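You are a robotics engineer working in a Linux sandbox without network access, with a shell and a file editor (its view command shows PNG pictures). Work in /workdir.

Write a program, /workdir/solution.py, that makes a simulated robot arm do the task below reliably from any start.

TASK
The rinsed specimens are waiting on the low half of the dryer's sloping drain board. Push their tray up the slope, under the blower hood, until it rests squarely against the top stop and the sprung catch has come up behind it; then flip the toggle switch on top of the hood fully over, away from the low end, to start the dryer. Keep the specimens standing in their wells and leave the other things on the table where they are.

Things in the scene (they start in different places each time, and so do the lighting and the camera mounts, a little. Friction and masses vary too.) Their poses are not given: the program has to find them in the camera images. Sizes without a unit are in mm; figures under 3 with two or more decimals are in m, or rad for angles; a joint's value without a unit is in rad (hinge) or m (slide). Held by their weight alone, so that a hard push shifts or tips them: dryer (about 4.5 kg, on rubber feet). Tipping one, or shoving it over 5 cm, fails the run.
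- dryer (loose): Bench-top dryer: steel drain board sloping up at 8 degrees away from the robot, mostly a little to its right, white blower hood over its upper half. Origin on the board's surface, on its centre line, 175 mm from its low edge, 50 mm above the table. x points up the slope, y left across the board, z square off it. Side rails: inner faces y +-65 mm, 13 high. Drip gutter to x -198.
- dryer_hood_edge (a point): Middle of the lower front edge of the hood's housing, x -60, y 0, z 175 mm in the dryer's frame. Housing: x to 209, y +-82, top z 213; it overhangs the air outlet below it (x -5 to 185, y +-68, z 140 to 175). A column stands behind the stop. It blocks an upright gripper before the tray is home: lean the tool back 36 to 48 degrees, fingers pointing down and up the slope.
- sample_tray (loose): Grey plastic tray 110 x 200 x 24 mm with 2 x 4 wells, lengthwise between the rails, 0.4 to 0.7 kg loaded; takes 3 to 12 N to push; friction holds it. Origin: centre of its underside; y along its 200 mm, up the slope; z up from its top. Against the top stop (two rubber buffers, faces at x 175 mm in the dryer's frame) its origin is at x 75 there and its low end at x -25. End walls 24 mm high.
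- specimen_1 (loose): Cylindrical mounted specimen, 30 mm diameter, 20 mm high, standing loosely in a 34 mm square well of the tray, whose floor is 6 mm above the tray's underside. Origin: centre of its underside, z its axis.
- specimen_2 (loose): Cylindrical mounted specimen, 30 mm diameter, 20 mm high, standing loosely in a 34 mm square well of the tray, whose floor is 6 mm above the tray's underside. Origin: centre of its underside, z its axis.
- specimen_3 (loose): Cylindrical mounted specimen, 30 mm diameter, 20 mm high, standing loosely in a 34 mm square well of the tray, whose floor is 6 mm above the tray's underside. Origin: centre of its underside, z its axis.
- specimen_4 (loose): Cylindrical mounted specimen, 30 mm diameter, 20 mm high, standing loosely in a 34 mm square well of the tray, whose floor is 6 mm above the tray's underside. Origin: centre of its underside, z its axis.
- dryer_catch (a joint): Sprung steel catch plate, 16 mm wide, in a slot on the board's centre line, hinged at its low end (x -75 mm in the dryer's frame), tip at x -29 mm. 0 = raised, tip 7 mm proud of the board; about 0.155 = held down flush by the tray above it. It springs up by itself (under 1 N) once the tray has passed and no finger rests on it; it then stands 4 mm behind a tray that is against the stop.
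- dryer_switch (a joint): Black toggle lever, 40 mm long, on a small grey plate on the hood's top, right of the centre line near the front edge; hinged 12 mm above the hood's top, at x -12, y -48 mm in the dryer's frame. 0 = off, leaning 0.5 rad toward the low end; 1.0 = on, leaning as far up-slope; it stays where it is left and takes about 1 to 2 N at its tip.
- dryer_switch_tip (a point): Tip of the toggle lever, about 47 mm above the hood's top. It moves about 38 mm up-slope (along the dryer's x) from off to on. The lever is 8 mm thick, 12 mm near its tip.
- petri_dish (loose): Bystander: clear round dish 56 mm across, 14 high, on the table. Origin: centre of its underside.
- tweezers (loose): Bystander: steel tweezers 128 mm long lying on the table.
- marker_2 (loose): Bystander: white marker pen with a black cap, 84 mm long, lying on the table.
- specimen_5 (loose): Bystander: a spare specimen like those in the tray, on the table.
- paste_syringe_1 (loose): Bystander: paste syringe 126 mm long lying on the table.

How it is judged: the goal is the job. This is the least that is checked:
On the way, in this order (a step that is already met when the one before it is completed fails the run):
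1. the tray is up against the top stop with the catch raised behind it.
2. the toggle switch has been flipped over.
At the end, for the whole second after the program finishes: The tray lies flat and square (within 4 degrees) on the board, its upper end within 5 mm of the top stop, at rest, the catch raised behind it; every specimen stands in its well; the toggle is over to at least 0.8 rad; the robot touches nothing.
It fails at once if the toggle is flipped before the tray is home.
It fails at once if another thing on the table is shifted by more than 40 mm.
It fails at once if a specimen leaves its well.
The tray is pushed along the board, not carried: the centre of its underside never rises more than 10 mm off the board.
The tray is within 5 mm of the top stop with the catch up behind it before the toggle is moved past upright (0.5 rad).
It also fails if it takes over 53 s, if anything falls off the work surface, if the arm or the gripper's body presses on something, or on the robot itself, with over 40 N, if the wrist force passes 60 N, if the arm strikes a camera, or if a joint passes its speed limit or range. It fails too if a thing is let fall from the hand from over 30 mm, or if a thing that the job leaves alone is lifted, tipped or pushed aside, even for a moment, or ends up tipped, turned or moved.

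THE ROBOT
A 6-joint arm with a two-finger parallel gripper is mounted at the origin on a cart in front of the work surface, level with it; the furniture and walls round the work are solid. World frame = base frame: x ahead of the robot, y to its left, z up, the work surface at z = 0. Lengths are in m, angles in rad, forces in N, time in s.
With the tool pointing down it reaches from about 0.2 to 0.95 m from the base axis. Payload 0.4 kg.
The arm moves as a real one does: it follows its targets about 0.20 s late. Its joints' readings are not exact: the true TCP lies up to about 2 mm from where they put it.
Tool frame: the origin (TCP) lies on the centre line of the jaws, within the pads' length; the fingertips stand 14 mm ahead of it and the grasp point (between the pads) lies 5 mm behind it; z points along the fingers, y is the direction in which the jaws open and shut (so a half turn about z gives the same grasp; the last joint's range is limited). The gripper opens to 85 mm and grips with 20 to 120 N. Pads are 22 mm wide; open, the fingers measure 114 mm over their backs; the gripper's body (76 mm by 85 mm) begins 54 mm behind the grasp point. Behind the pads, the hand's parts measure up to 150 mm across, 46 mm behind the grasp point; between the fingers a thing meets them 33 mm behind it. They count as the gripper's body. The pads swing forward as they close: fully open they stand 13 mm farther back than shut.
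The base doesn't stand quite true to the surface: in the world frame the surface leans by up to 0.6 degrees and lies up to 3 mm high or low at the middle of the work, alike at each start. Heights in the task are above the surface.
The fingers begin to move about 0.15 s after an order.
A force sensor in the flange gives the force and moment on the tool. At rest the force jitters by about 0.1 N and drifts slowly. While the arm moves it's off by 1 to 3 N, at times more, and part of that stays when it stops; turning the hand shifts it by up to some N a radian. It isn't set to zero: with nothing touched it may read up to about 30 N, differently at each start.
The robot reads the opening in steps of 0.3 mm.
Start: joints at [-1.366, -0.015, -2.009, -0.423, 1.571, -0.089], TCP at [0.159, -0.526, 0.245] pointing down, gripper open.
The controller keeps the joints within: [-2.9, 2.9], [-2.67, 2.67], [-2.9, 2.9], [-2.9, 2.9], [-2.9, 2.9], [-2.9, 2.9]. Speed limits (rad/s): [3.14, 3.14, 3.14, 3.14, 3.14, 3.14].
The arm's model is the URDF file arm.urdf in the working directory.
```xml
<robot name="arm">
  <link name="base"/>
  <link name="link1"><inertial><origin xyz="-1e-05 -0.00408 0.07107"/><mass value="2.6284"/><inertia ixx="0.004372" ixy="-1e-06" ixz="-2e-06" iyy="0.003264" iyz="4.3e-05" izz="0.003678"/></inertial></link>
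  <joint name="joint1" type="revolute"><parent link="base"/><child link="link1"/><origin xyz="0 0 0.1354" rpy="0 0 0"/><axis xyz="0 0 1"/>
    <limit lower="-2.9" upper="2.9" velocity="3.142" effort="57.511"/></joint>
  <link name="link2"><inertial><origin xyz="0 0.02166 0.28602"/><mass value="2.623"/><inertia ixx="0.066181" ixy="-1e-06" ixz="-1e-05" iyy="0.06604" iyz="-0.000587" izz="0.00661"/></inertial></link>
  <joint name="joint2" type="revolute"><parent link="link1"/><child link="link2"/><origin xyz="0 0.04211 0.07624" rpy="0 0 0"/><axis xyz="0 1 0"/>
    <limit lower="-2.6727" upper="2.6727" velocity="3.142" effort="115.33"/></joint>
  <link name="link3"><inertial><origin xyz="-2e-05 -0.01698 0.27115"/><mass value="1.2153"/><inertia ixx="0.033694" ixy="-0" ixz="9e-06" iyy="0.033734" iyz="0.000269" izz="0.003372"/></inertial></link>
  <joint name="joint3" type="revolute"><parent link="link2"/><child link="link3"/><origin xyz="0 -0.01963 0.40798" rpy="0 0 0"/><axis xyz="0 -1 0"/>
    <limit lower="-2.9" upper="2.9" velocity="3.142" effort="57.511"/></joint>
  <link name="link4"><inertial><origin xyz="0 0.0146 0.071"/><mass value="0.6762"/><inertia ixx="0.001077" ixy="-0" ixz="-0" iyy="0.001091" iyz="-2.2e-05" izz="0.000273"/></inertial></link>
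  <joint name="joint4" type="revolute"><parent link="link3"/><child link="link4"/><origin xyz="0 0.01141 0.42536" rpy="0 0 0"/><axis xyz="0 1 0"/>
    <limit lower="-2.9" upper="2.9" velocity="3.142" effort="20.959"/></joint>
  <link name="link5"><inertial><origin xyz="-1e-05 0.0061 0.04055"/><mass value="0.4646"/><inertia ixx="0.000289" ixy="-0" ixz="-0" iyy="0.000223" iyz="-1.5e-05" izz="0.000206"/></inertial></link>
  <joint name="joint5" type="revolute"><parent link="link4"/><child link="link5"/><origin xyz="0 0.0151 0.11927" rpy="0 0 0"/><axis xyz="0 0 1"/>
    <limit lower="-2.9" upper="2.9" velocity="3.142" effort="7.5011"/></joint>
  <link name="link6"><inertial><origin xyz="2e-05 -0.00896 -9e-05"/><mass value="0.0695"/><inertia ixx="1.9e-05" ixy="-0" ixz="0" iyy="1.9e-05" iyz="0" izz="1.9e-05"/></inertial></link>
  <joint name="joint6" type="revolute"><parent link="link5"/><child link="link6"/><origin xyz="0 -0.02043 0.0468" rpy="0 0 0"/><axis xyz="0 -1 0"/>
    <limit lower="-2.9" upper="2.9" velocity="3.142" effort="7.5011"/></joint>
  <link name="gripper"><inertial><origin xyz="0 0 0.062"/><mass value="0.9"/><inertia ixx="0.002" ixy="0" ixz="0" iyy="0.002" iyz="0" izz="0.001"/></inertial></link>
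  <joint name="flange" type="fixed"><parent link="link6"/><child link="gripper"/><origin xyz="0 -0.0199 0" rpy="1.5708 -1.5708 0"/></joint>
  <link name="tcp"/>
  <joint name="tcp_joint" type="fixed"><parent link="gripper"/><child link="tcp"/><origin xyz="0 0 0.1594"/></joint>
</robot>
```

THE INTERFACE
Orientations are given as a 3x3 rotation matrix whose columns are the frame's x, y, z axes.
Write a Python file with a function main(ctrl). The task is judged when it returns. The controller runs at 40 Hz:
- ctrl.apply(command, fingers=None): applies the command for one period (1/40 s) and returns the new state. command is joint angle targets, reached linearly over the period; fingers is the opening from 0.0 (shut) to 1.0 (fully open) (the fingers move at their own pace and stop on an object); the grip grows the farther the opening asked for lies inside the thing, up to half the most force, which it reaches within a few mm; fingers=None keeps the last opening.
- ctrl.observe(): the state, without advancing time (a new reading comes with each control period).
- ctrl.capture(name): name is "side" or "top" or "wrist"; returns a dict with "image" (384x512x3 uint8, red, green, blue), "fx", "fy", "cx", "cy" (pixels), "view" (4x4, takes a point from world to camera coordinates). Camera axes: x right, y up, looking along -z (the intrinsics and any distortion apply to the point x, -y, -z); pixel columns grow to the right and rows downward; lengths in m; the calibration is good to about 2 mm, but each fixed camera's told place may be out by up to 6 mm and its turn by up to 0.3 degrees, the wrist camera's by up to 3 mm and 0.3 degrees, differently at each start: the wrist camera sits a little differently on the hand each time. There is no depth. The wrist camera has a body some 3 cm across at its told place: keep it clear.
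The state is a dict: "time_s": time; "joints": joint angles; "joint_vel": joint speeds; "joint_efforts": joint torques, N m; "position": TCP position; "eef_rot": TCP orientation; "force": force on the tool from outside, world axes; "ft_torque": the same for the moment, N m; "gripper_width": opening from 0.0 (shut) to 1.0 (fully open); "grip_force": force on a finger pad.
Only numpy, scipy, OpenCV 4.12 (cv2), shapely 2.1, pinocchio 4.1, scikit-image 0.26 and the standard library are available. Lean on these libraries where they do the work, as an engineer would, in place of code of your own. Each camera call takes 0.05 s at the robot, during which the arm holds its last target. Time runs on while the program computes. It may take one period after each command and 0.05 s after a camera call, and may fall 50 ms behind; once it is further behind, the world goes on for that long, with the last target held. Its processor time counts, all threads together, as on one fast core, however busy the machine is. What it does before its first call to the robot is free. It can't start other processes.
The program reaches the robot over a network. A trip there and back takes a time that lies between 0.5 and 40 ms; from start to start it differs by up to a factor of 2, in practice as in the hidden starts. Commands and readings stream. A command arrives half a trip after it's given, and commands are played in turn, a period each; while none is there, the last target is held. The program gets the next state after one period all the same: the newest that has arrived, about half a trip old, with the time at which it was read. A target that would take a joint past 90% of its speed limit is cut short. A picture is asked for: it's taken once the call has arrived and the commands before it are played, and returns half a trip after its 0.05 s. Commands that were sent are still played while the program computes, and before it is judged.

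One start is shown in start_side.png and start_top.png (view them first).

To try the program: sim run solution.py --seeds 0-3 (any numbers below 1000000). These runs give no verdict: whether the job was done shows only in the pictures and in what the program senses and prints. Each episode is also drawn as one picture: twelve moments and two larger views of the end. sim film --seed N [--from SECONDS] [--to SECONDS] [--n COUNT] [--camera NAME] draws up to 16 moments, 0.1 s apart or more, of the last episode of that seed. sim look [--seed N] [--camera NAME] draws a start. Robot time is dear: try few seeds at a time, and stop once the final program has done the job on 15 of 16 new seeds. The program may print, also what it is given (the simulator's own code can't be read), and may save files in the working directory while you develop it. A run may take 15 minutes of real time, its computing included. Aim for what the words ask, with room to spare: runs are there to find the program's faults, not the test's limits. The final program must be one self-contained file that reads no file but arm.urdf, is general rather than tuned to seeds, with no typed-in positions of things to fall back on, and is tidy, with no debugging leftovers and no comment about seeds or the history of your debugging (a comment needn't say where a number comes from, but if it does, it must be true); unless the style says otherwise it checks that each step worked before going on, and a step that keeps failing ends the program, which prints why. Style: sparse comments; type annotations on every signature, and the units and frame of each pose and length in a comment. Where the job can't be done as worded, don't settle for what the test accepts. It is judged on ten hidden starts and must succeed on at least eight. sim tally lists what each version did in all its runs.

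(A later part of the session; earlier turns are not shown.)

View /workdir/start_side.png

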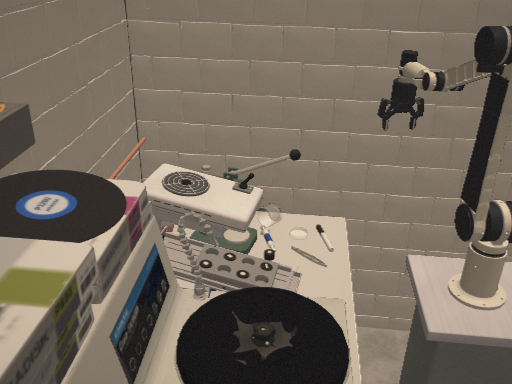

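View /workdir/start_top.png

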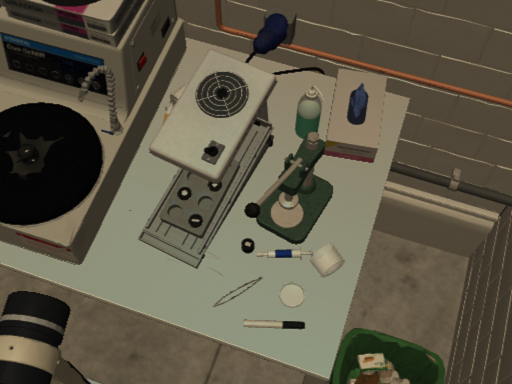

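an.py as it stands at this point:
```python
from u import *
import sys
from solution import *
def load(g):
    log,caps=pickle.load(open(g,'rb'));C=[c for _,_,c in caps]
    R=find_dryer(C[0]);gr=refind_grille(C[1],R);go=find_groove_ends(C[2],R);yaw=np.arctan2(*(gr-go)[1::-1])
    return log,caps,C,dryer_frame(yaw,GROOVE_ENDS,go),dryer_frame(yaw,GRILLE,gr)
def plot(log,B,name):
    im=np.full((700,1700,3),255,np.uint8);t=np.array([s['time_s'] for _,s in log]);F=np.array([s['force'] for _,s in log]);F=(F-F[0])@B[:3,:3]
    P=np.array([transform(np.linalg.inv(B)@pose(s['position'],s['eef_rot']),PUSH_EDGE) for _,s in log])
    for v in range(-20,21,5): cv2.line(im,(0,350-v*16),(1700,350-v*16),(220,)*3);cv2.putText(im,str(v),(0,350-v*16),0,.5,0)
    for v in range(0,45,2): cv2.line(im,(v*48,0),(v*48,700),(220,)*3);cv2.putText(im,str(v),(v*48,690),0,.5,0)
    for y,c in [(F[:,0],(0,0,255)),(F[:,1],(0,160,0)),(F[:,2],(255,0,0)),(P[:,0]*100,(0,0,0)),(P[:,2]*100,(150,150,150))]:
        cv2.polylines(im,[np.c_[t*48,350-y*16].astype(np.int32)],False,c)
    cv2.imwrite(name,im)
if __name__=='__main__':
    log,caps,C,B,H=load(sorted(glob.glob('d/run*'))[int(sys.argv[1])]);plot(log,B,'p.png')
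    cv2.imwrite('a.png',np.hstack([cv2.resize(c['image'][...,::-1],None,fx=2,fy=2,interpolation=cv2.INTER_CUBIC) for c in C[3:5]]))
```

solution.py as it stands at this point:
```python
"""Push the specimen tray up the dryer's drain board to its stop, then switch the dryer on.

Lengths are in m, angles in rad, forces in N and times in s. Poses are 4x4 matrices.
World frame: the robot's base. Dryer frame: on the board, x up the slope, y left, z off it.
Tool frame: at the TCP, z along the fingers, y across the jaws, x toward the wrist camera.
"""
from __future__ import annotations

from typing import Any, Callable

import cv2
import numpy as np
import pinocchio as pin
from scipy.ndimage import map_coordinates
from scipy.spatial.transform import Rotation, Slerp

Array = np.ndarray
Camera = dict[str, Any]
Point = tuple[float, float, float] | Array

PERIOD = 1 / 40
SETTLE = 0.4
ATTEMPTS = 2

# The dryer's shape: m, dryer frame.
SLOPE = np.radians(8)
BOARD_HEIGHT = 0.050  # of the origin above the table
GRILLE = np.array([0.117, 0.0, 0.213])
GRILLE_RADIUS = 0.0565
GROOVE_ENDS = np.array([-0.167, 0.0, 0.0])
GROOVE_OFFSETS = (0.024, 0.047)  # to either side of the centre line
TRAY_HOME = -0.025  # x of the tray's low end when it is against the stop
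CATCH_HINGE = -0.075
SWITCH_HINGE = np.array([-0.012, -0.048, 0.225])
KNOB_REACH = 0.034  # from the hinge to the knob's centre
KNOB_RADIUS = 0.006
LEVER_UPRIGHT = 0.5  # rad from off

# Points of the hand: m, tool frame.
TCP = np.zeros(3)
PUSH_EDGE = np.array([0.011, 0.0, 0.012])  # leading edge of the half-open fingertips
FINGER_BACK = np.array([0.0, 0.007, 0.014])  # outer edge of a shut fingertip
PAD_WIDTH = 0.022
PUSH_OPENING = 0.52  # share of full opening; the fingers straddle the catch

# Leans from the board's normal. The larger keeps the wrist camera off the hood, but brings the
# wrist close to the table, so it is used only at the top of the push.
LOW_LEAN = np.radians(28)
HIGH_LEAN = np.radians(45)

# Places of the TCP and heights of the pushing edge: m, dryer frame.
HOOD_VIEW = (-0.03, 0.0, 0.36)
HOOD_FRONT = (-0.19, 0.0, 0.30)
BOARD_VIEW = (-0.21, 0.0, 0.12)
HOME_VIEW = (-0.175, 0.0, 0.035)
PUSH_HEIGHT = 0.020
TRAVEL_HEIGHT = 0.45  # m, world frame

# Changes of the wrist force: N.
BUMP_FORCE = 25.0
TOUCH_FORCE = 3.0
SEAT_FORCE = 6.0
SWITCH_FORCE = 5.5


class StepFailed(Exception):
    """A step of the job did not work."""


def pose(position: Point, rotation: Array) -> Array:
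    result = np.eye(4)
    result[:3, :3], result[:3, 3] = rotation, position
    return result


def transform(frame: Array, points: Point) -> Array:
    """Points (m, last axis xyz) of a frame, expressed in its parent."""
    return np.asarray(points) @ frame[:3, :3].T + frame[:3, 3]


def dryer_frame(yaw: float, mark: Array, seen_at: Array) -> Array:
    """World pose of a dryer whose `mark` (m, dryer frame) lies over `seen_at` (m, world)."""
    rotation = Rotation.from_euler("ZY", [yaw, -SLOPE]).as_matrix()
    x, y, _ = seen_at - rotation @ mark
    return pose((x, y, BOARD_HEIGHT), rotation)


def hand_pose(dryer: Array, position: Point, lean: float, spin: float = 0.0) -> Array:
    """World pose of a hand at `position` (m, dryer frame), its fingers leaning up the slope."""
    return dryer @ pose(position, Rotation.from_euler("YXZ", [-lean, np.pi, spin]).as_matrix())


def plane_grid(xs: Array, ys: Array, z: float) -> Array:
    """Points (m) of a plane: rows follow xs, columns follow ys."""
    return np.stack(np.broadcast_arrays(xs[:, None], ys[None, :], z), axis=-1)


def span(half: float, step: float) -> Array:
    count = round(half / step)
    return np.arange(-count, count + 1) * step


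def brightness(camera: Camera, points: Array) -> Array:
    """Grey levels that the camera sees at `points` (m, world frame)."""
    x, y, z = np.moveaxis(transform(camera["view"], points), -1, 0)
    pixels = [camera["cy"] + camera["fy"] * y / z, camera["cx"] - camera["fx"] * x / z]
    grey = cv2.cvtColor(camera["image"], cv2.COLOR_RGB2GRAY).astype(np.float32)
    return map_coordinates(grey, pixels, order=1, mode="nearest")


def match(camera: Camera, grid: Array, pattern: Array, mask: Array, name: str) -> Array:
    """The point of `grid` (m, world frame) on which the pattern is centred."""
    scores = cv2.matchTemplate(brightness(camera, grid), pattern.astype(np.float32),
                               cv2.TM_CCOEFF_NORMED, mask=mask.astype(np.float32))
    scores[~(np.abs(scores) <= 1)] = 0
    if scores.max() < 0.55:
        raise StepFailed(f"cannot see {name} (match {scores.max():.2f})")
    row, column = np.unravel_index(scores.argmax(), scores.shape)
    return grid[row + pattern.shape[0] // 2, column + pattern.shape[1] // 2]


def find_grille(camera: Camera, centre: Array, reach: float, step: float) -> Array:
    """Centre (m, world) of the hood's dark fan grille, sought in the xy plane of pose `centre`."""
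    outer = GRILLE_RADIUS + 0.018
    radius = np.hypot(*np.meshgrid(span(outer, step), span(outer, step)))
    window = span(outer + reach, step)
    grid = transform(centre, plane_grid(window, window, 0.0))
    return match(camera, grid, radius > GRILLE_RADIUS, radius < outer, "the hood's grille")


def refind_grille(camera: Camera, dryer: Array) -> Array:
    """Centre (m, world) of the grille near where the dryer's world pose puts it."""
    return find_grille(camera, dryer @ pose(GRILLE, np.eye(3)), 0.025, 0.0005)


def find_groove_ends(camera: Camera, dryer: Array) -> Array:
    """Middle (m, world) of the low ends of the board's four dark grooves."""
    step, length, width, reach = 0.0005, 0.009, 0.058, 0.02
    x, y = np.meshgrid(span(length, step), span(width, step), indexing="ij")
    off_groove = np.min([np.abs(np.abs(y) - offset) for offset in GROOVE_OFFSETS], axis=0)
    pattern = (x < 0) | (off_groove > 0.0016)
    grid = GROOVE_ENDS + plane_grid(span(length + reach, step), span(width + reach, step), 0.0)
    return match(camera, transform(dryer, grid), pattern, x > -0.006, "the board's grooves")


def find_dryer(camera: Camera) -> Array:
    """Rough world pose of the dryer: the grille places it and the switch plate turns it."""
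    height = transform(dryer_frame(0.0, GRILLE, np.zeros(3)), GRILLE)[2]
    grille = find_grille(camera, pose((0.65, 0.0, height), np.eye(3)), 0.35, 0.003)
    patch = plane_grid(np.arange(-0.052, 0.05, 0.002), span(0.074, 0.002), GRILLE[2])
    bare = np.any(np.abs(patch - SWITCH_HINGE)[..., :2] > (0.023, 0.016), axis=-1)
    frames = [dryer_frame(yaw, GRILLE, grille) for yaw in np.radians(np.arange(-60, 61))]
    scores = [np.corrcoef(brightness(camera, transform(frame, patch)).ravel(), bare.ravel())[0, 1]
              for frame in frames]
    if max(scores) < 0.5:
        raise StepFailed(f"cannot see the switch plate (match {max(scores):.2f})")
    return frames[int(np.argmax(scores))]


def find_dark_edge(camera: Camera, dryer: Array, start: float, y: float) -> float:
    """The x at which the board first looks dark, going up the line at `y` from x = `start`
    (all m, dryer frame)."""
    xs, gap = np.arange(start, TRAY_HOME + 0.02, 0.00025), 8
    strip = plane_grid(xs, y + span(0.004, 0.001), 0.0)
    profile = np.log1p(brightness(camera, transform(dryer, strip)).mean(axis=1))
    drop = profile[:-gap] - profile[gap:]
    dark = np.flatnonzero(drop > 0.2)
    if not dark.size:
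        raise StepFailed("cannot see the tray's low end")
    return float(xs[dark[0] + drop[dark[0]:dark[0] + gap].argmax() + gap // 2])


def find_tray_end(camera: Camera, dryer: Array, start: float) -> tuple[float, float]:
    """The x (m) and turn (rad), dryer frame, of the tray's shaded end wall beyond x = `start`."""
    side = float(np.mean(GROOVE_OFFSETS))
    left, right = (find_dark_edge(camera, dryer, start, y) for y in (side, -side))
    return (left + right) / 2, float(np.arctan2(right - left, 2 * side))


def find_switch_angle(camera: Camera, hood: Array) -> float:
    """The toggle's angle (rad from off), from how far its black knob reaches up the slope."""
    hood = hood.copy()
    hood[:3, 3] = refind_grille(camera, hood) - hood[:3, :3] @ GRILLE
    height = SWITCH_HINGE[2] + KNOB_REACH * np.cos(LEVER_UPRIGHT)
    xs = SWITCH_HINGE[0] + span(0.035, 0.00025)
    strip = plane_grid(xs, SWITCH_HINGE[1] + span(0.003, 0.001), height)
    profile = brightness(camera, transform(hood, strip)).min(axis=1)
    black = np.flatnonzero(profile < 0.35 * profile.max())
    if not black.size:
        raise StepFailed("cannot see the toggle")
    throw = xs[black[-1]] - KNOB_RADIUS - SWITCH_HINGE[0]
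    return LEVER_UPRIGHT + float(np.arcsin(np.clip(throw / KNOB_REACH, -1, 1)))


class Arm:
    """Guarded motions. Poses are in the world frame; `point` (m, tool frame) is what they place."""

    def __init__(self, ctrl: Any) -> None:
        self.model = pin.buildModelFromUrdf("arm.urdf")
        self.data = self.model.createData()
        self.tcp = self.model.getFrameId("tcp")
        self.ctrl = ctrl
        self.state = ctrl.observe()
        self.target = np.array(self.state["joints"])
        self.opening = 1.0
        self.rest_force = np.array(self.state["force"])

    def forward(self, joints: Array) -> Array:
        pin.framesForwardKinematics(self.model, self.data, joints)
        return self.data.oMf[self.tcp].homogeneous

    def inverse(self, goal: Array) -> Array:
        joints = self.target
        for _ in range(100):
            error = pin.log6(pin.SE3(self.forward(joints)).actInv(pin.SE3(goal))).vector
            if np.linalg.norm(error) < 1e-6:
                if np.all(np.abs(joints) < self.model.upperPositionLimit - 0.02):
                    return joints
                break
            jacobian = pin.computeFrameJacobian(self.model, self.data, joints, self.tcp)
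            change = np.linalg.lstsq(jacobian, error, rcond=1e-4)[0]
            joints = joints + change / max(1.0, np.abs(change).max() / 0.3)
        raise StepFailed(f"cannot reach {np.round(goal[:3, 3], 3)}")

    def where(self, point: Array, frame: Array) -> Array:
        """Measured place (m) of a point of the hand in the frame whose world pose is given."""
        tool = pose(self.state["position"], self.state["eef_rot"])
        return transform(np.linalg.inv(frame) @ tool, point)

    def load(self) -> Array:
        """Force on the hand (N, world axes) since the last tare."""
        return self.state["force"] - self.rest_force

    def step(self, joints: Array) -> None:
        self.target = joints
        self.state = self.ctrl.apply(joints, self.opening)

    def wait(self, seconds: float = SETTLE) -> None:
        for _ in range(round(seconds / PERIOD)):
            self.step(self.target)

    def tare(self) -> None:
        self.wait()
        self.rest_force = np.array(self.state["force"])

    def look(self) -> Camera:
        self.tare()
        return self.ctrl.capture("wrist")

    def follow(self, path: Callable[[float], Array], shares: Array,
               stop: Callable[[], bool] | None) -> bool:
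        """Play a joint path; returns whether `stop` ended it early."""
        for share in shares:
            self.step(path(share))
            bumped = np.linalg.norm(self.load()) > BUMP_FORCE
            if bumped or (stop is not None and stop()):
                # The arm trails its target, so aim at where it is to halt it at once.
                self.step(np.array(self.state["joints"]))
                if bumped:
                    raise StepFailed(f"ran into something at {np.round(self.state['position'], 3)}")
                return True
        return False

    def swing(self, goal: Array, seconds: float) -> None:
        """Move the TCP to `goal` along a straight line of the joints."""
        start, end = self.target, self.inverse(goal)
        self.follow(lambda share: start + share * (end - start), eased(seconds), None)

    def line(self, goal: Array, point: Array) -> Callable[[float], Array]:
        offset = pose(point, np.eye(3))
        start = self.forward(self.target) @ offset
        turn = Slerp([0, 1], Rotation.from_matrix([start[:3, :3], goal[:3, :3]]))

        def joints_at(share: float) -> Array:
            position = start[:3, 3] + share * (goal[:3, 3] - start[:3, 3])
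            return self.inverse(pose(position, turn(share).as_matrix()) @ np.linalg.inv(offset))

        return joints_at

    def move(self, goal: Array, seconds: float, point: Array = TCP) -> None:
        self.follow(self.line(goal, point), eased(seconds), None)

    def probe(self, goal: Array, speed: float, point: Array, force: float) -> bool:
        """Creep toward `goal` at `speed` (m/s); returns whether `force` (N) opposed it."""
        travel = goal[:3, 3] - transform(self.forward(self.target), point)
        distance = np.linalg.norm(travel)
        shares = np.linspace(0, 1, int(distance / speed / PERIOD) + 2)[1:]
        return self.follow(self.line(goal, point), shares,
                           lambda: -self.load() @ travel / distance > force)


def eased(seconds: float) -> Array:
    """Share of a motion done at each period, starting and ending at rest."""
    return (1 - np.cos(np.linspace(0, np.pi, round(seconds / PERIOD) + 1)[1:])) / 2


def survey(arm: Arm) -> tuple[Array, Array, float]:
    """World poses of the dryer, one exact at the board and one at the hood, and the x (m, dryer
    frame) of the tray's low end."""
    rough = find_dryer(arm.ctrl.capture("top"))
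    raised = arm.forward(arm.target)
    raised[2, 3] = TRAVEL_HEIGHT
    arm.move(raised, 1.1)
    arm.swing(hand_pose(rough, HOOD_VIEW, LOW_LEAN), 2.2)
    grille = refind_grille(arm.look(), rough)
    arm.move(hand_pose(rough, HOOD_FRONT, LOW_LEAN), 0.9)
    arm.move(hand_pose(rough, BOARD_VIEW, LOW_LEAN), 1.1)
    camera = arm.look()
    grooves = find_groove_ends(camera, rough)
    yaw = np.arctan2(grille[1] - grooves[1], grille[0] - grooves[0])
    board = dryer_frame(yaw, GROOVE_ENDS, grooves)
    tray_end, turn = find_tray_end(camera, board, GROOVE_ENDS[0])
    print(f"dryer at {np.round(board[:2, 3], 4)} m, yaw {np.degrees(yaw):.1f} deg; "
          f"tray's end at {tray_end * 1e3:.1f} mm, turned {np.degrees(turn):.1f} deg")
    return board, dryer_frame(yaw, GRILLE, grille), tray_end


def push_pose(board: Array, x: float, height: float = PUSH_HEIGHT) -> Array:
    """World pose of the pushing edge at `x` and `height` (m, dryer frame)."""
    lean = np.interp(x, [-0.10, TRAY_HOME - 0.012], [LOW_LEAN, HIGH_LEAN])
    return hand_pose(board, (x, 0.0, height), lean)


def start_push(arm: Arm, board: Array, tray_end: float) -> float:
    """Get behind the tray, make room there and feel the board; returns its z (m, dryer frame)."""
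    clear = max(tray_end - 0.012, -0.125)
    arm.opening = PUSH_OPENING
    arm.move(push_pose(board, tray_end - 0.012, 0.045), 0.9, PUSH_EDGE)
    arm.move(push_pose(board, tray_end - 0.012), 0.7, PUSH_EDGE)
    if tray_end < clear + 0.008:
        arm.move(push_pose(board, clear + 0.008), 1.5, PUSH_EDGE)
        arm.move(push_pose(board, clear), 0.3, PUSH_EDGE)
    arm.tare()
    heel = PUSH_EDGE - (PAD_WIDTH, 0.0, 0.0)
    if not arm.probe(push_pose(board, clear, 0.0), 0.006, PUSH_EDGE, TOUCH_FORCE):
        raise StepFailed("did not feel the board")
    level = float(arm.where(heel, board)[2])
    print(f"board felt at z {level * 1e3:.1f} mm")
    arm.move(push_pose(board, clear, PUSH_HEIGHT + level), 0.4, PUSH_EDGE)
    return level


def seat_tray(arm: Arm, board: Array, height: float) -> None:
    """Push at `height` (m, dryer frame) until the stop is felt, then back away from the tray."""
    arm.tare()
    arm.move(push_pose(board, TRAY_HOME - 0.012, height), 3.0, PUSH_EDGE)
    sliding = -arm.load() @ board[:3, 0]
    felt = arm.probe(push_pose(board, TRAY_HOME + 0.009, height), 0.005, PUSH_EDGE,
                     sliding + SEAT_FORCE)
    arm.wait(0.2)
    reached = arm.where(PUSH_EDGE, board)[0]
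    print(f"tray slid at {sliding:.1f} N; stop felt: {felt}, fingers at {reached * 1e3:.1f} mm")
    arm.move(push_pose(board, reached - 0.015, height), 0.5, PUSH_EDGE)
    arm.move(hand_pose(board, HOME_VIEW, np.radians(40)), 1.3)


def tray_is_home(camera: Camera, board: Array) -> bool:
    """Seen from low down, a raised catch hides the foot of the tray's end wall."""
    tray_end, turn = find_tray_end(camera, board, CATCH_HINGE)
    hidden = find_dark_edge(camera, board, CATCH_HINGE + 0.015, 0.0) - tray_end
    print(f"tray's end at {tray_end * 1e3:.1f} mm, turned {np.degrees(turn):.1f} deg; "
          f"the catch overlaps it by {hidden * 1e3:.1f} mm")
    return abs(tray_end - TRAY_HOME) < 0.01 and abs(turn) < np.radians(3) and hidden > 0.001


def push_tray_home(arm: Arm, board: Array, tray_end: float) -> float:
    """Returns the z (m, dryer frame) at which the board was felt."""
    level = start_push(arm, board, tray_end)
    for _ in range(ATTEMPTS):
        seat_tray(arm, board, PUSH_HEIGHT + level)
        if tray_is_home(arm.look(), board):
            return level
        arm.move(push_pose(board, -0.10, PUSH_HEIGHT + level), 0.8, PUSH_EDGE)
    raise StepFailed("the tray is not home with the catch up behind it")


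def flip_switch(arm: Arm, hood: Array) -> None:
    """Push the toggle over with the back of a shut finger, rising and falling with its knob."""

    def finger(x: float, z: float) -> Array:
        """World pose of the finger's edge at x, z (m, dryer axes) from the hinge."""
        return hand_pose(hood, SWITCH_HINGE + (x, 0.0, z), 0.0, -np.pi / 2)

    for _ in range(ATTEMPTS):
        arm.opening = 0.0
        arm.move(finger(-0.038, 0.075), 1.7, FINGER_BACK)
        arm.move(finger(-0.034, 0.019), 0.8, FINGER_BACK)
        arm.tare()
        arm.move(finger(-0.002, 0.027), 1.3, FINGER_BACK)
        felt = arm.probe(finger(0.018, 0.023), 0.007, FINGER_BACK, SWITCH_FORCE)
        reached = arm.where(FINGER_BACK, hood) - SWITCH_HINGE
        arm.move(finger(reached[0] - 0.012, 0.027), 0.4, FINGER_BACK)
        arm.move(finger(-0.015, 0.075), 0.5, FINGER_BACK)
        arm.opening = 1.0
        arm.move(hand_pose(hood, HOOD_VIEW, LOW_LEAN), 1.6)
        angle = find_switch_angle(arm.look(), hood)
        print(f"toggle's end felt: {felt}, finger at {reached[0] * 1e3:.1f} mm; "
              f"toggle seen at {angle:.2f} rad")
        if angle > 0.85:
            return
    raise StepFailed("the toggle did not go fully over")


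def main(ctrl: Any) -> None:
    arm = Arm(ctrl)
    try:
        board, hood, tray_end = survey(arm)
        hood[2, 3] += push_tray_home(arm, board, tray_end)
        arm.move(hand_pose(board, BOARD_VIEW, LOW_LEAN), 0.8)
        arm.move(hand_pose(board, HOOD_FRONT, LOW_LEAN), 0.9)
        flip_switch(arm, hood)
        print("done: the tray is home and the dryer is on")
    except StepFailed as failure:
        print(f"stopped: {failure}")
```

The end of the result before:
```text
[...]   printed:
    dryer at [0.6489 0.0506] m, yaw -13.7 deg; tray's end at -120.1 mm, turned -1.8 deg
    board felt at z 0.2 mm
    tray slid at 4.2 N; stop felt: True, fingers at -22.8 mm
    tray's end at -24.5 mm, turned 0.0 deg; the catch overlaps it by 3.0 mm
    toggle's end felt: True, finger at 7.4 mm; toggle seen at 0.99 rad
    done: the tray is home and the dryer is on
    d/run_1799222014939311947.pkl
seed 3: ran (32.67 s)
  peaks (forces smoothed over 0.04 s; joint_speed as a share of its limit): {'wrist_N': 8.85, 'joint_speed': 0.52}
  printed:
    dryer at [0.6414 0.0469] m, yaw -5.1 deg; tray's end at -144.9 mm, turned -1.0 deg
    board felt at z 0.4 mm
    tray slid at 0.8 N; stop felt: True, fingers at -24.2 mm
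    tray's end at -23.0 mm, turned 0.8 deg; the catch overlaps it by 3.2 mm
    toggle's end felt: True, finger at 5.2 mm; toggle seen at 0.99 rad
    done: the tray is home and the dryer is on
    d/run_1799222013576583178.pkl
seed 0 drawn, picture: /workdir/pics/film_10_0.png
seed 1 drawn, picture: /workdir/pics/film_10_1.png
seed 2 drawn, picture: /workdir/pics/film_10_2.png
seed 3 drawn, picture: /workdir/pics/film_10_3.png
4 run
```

```bash
cd /workdir; python - <<'E'
from an import *
import pinocchio as pin
m=pin.buildModelFromUrdf('arm.urdf');D=m.createData()
ims=[]
for k,g in enumerate(sorted(glob.glob('d/run*'))[-4:]):
    log,caps,C,B,H=load(g);plot(log,B,'p.png');ims.append(cv2.imread('p.png')[150:])
    cl=[];j4=[];ball=[]
    for q,s in log:
        p=transform(np.linalg.inv(H)@pose(s['position'],s['eef_rot']),(.0655,-.0205,-.1295))
        cl.append(np.linalg.norm(p-np.clip(p,(-.06,-.082,.175),(.209,.082,.213))))
        pin.forwardKinematics(m,D,s['joints']);j4.append(D.oMi[4].translation.copy())
        T=pose(s['position'],s['eef_rot']);pts=[transform(T,(0,0,-z)) for z in np.arange(0,.25,.02)]+[D.oMi[4].translation*u+D.oMi[5].translation*(1-u) for u in(0,.5,1)]
        ball.append(np.linalg.norm(np.array(pts)-(.483,-.107,.309),axis=1).min())
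    j4=np.array(j4);print('cam-hood',min(cl),'j4',j4[j4[:,2].argmin()],'ball',min(ball),'dryer moved',(refind_grille(C[4],H)-refind_grille(C[1],H))*1e3)
cv2.imwrite('p.png',np.vstack(ims[:3]))
E
```

View /workdir/pics/film_10_3.png

View /workdir/p.png

```text
cam-hood 0.02937936007405041 j4 [0.3592 0.0765 0.0546] ball 0.14980243892901451 dryer moved [0. 0. 0.]
cam-hood 0.030618344970734103 j4 [0.3281 0.0469 0.0515] ball 0.1281759144481652 dryer moved [0. 0. 0.]
cam-hood 0.02937696172032991 j4 [0.3538 0.0594 0.0508] ball 0.14280769007710054 dryer moved [0. 0. 0.]
cam-hood 0.028807547982588416 j4 [0.3392 0.0739 0.0541] ball 0.13882943934744307 dryer moved [ 0.4811 -0.1169  0.0696]
```

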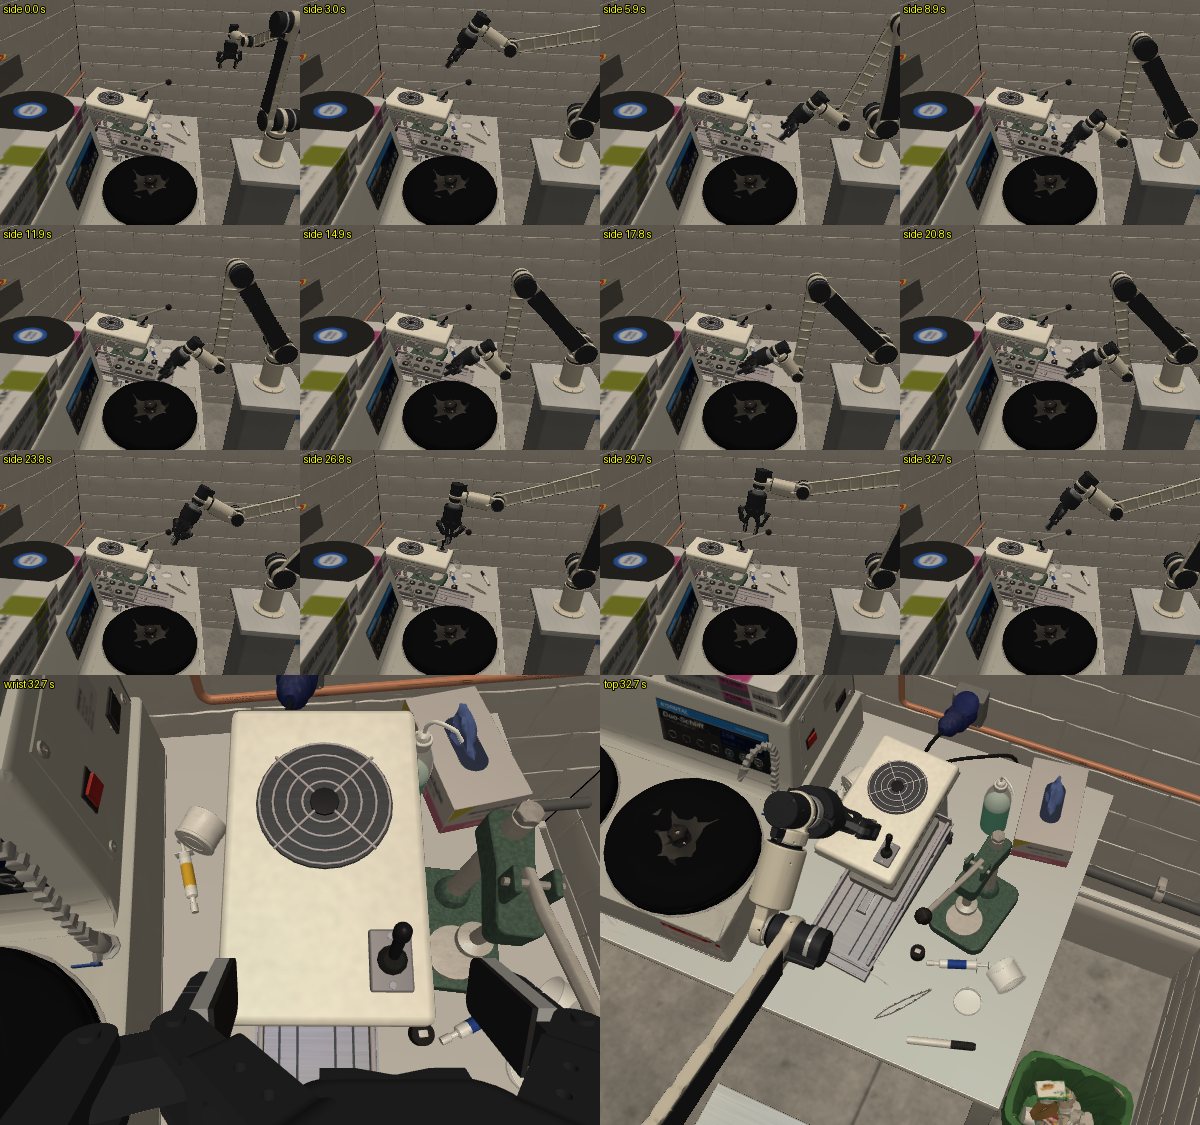

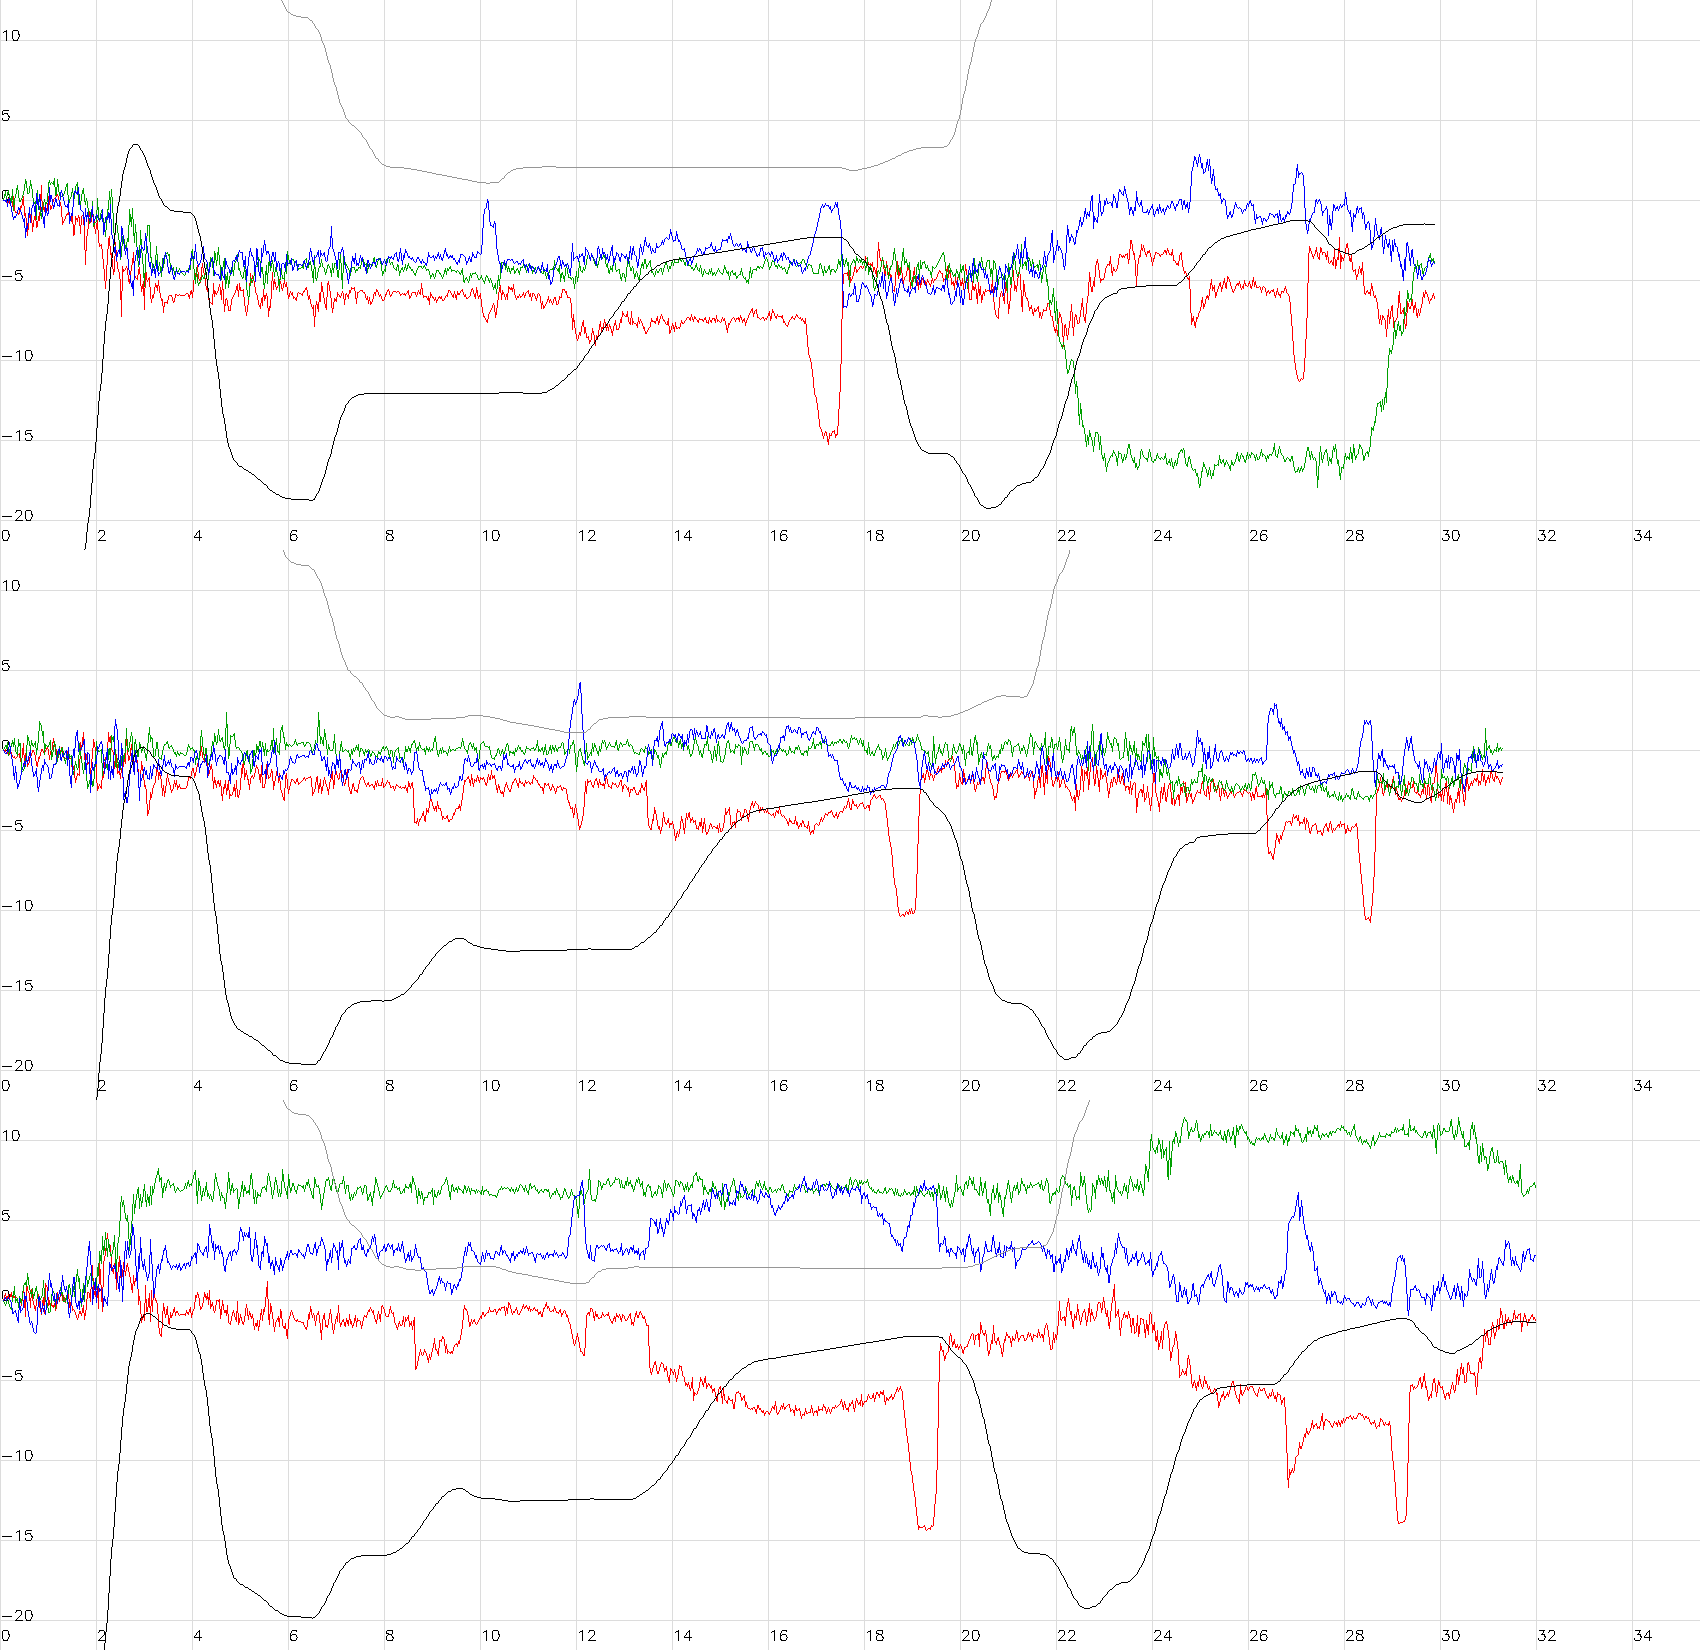

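```bash
cd /workdir; python - <<'E'
s=open('solution.py').read()
def r(a,b):
    global s
    assert s.count(a)==1,a
    s=s.replace(a,b)
r("HIGH_LEAN = np.radians(45)","HIGH_LEAN = np.radians(46)")
r("PERIOD = 1 / 40\nSETTLE = 0.4\n","PERIOD = 1 / 40  # s\nSETTLE = 0.4  # s for the arm to catch up with its target\n")
r("TRAVEL_HEIGHT = 0.45  # m, world frame\n","""
# The work area: m, world frame.
TRAVEL_HEIGHT = 0.45
SEARCH_CENTRE = (0.65, 0.0)
SEARCH_REACH = 0.35
""")
r("pose((0.65, 0.0, height), np.eye(3)), 0.35, 0.003)","pose((*SEARCH_CENTRE, height), np.eye(3)), SEARCH_REACH, 0.003)")
r("# Leans from the board's normal. The larger keeps the wrist camera off the hood, but brings the\n# wrist close","# Leans (rad) from the board's normal. The larger keeps the wrist camera off the hood, but brings\n# the wrist close")
r('''rotation: Array) -> Array:
''','''rotation: Array) -> Array:
    """Pose from a position (m) and a rotation matrix, both in the parent frame."""
''')
r('''step: float) -> Array:
    count''','''step: float) -> Array:
    """Offsets (m) from -half to half."""
    count''')
r('''    """Centre (m, world) of the hood's dark fan grille, sought in the xy plane of pose `centre`."""''','''    """Centre (m, world) of the hood's dark fan grille, sought every `step` (m) within `reach` (m)
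    of the world pose `centre`, in its xy plane."""''')
r('''    step, length, width, reach = 0.0005, 0.009, 0.058, 0.02
''','''    step, length, width, reach = 0.0005, 0.009, 0.058, 0.02  # m, dryer frame
''')
r('''    hood = hood.copy()
    hood[:3, 3] = refind_grille(camera, hood) - hood[:3, :3] @ GRILLE
''','''    hood = pose(refind_grille(camera, hood) - hood[:3, :3] @ GRILLE, hood[:3, :3])
''')
r('''joints: Array) -> Array:
        pin''','''joints: Array) -> Array:
        """World pose of the TCP."""
        pin''')
r('''goal: Array) -> Array:
        joints = self''','''goal: Array) -> Array:
        """Joints near the present target that put the TCP at the world pose `goal`."""
        joints = self''')
r('''        self.follow(lambda share: start + share * (end - start), eased(seconds), None)
''','''
        def joints_at(share: float) -> Array:
            return start + share * (end - start)

        self.follow(joints_at, eased(seconds))
''')
r("stop: Callable[[], bool] | None) -> bool","stop: Callable[[], bool] | None = None) -> bool")
r("eased(seconds), None)","eased(seconds))")
r('''-> Callable[[float], Array]:
''','''-> Callable[[float], Array]:
        """Joint path that takes `point` straight to `goal`."""
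''')
r('''        return self.follow(self.line(goal, point), shares,
                           lambda: -self.load() @ travel / distance > force)
''','''
        def opposed() -> bool:
            return -self.load() @ travel / distance > force

        return self.follow(self.line(goal, point), shares, opposed)
''')
r('''    """World poses of the dryer, one exact at the board and one at the hood, and the x (m, dryer
    frame) of the tray's low end."""''','''    """Two world poses of the dryer, `board` fitted at the grooves and `hood` at the grille, and
    the x (m, dryer frame) of the tray's low end."""''')
r('''    clear = max(tray_end - 0.012, -0.125)
''','''    behind = tray_end - 0.012
    clear = max(behind, -0.125)  # x at which the fingers' heels are well onto the board
''')
r("tray_end - 0.012, 0.045","behind, 0.045");r("board, tray_end - 0.012), 0.7","board, behind), 0.7")
r('''    """Returns the z (m, dryer frame) at which the board was felt."""''','''    """Seat the tray whose low end is at x = `tray_end`; returns the z at which the board was
    felt (both m, dryer frame)."""''')
r('''        hood[2, 3] += push_tray_home(arm, board, tray_end)
''','''        level = push_tray_home(arm, board, tray_end)
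        hood[2, 3] += level
''')
open('solution.py','w').write(s)
E
awk 'length>100' solution.py
cat solution.py - wrap.txt > dev.py <<'E'

_probe=Arm.probe;_n=[0]
def _p(self,goal,speed,point,force):
    _n[0]+=1
    if _n[0] in (2,4):
        here=transform(self.forward(self.target),point);g=goal.copy();d=goal[:3,3]-here
        g[:3,3]=here+d/np.linalg.norm(d)*(0.008 if _n[0]==2 else 0.001)
        r=_probe(self,g,speed,point,force);return r
    return _probe(self,goal,speed,point,force)
Arm.probe=_p
E
sim run dev.py --seeds 1; python an.py -1
```

View /workdir/a.png

```text
seed 1: ran (48.77 s)
  peaks (forces smoothed over 0.04 s; joint_speed as a share of its limit): {'wrist_N': 8.69, 'joint_speed': 0.52}
  printed:
    dryer at [0.6668 0.0841] m, yaw 0.7 deg; tray's end at -147.5 mm, turned -1.2 deg
    board felt at z 0.0 mm
    tray slid at 5.5 N; stop felt: False, fingers at -29.4 mm
    tray's end at -30.1 mm, turned 0.2 deg; the catch overlaps it by -0.1 mm
    tray slid at 2.2 N; stop felt: True, fingers at -23.1 mm
    tray's end at -24.0 mm, turned 0.8 deg; the catch overlaps it by 3.5 mm
    toggle's end felt: False, finger at -3.3 mm; toggle seen at 0.75 rad
    toggle's end felt: True, finger at 7.2 mm; toggle seen at 0.97 rad
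    done: the tray is home and the dryer is on
    d/run_1799222107053208586.pkl
seed 1 drawn, picture: /workdir/pics/film_11_1.png
1 run
```

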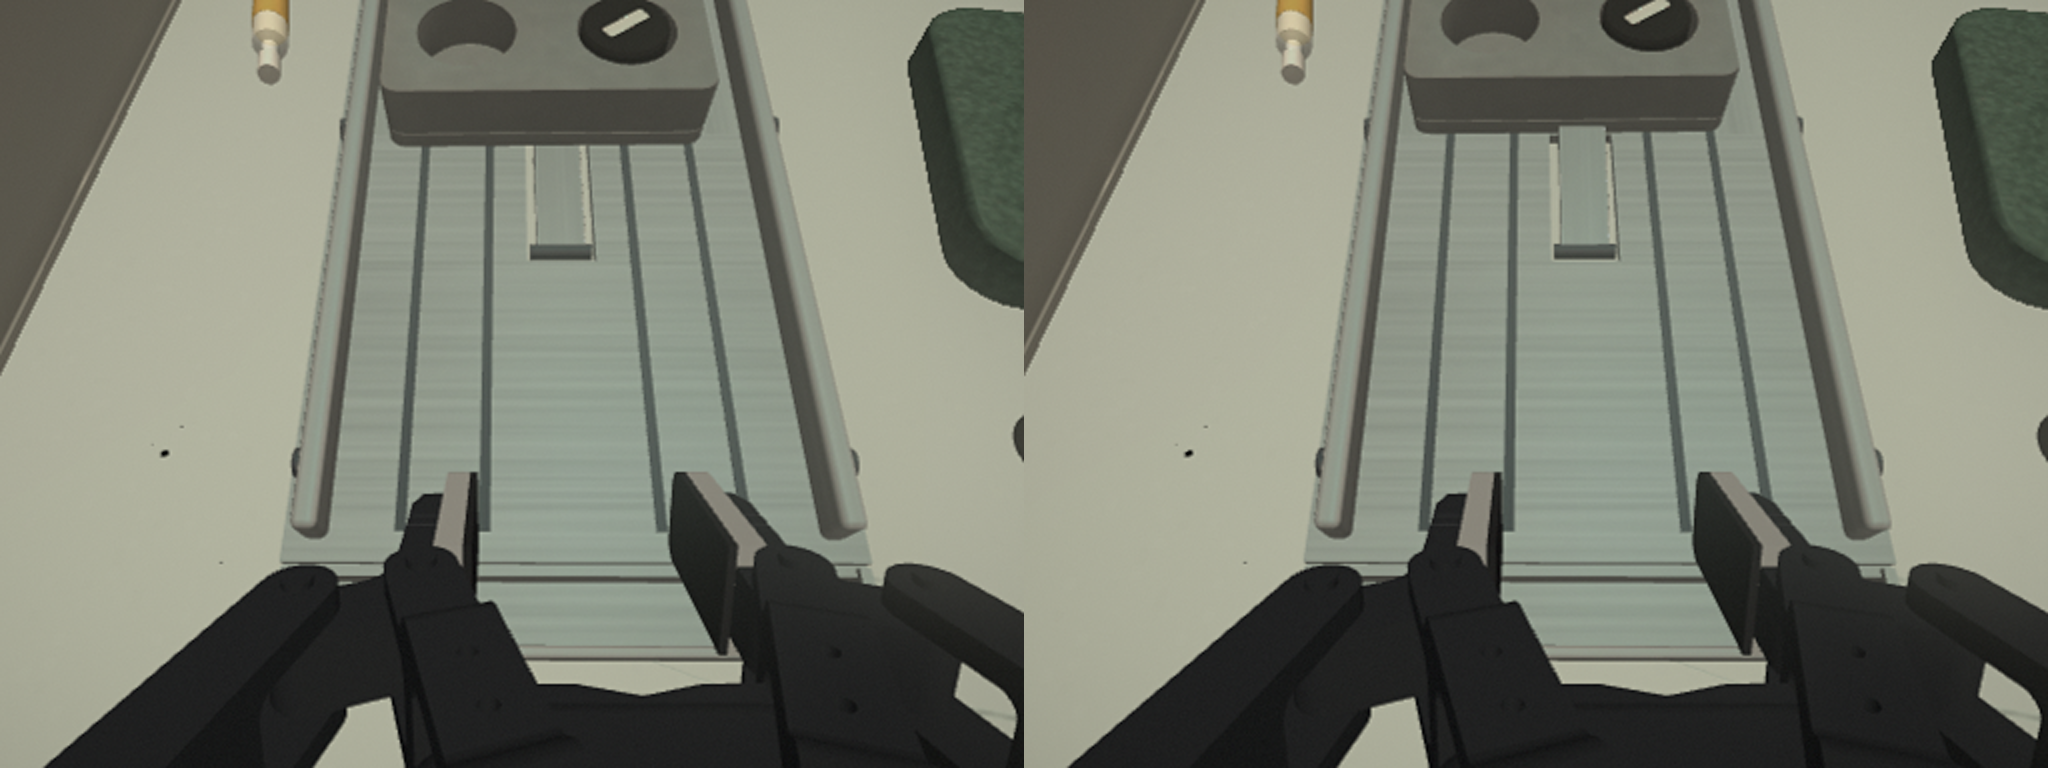

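```bash
cd /workdir; python - <<'E'
s=open('solution.py').read()
def r(a,b):
    global s
    assert s.count(a)==1,a
    s=s.replace(a,b)
r("SEAT_FORCE = 6.0\n","SEAT_FORCE = 6.0  # on top of the force that slides the tray\nRETRY_FORCE = 15.0  # more than any tray takes to slide\n")
r('''height: float) -> None:
    """Push at `height` (m, dryer frame) until the stop is felt, then back away from the tray."""''','''height: float, least_force: float) -> None:
    """Push at `height` (m, dryer frame) until the stop is felt with at least `least_force` (N),
    then back away from the tray."""''')
r("sliding + SEAT_FORCE)","max(sliding + SEAT_FORCE, least_force))")
r('''    for _ in range(ATTEMPTS):
        seat_tray(arm, board, PUSH_HEIGHT + level)''','''    for attempt in range(ATTEMPTS):
        seat_tray(arm, board, PUSH_HEIGHT + level, RETRY_FORCE if attempt else SEAT_FORCE)''')
open('solution.py','w').write(s)
E
sim run solution.py --seeds 100-107
```

```text
seed 100: ran (31.44 s)
  peaks (forces smoothed over 0.04 s; joint_speed as a share of its limit): {'wrist_N': 10.14, 'joint_speed': 0.52}
  printed:
    dryer at [0.6778 0.071 ] m, yaw -14.4 deg; tray's end at -100.6 mm, turned 1.0 deg
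    board felt at z -0.0 mm
    tray slid at 2.5 N; stop felt: True, fingers at -23.0 mm
    tray's end at -24.4 mm, turned 0.2 deg; the catch overlaps it by 2.9 mm
    toggle's end felt: True, finger at 7.3 mm; toggle seen at 0.98 rad
    done: the tray is home and the dryer is on
seed 101: ran (33.12 s)
  peaks (forces smoothed over 0.04 s; joint_speed as a share of its limit): {'wrist_N': 11.23, 'joint_speed': 0.52}
  printed:
    dryer at [0.6831 0.0549] m, yaw -4.9 deg; tray's end at -134.9 mm, turned -0.6 deg
    board felt at z 0.2 mm
    tray slid at 1.8 N; stop felt: True, fingers at -23.1 mm
    tray's end at -23.9 mm, turned 1.0 deg; the catch overlaps it by 3.4 mm
    toggle's end felt: True, finger at 6.8 mm; toggle seen at 1.02 rad
    done: the tray is home and the dryer is on
seed 102: ran (30.07 s)
  peaks (forces smoothed over 0.04 s; joint_speed as a share of its limit): {'wrist_N': 11.46, 'joint_speed': 0.52}
  printed:
    dryer at [0.6479 0.0693] m, yaw -10.1 deg; tray's end at -115.5 mm, turned 0.4 deg
    board felt at z 0.7 mm
    tray slid at 4.0 N; stop felt: True, fingers at -26.9 mm
    tray's end at -24.0 mm, turned 0.8 deg; the catch overlaps it by 3.5 mm
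    toggle's end felt: True, finger at 3.2 mm; toggle seen at 1.02 rad
    done: the tray is home and the dryer is on
seed 103: ran (31.42 s)
  peaks (forces smoothed over 0.04 s; joint_speed as a share of its limit): {'wrist_N': 10.43, 'joint_speed': 0.52}
  printed:
    dryer at [0.6515 0.0445] m, yaw -0.3 deg; tray's end at -106.5 mm, turned 0.8 deg
    board felt at z 0.2 mm
    tray slid at 3.7 N; stop felt: True, fingers at -23.0 mm
    tray's end at -24.4 mm, turned 0.2 deg; the catch overlaps it by 2.9 mm
    toggle's end felt: True, finger at 7.0 mm; toggle seen at 0.99 rad
    done: the tray is home and the dryer is on
seed 104: ran (33.29 s)
  peaks (forces smoothed over 0.04 s; joint_speed as a share of its limit): {'wrist_N': 13.46, 'joint_speed': 0.52}
  printed:
    dryer at [0.678  0.0774] m, yaw -13.1 deg; tray's end at -130.4 mm, turned -0.2 deg
    board felt at z 0.0 mm
    tray slid at 4.0 N; stop felt: True, fingers at -22.9 mm
    tray's end at -23.4 mm, turned 0.2 deg; the catch overlaps it by 2.9 mm
    toggle's end felt: True, finger at 7.3 mm; toggle seen at 0.97 rad
    done: the tray is home and the dryer is on
seed 105: ran (32.42 s)
  peaks (forces smoothed over 0.04 s; joint_speed as a share of its limit): {'wrist_N': 11.61, 'joint_speed': 0.52}
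  printed:
    dryer at [0.6698 0.0934] m, yaw -6.4 deg; tray's end at -129.7 mm, turned 0.4 deg
    board felt at z 0.3 mm
    tray slid at 4.3 N; stop felt: True, fingers at -25.5 mm
    tray's end at -22.9 mm, turned 1.0 deg; the catch overlaps it by 3.4 mm
    toggle's end felt: True, finger at 4.7 mm; toggle seen at 0.99 rad
    done: the tray is home and the dryer is on
seed 106: ran (30.75 s)
  peaks (forces smoothed over 0.04 s; joint_speed as a share of its limit): {'wrist_N': 11.4, 'joint_speed': 0.52}
  printed:
    dryer at [0.6867 0.0344] m, yaw -7.1 deg; tray's end at -100.6 mm, turned -1.0 deg
    board felt at z 0.5 mm
    tray slid at 2.9 N; stop felt: True, fingers at -24.7 mm
    tray's end at -23.0 mm, turned 0.8 deg; the catch overlaps it by 3.5 mm
    toggle's end felt: True, finger at 5.3 mm; toggle seen at 0.97 rad
    done: the tray is home and the dryer is on
seed 107: ran (32.37 s)
  peaks (forces smoothed over 0.04 s; joint_speed as a share of its limit): {'wrist_N': 10.33, 'joint_speed': 0.52}
  printed:
    dryer at [0.6705 0.0626] m, yaw -2.3 deg; tray's end at -124.7 mm, turned 1.6 deg
    board felt at z 0.5 mm
    tray slid at 3.3 N; stop felt: True, fingers at -25.4 mm
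    tray's end at -23.9 mm, turned 1.0 deg; the catch overlaps it by 3.4 mm
    toggle's end felt: True, finger at 4.7 mm; toggle seen at 1.00 rad
    done: the tray is home and the dryer is on
seed 100 drawn, picture: /workdir/pics/film_19_100.png
seed 101 drawn, picture: /workdir/pics/film_19_101.png
seed 102 drawn, picture: /workdir/pics/film_19_102.png
seed 103 drawn, picture: /workdir/pics/film_19_103.png
seed 104 drawn, picture: /workdir/pics/film_19_104.png
seed 105 drawn, picture: /workdir/pics/film_19_105.png
seed 106 drawn, picture: /workdir/pics/film_19_106.png
seed 107 drawn, picture: /workdir/pics/film_19_107.png
8 run
```

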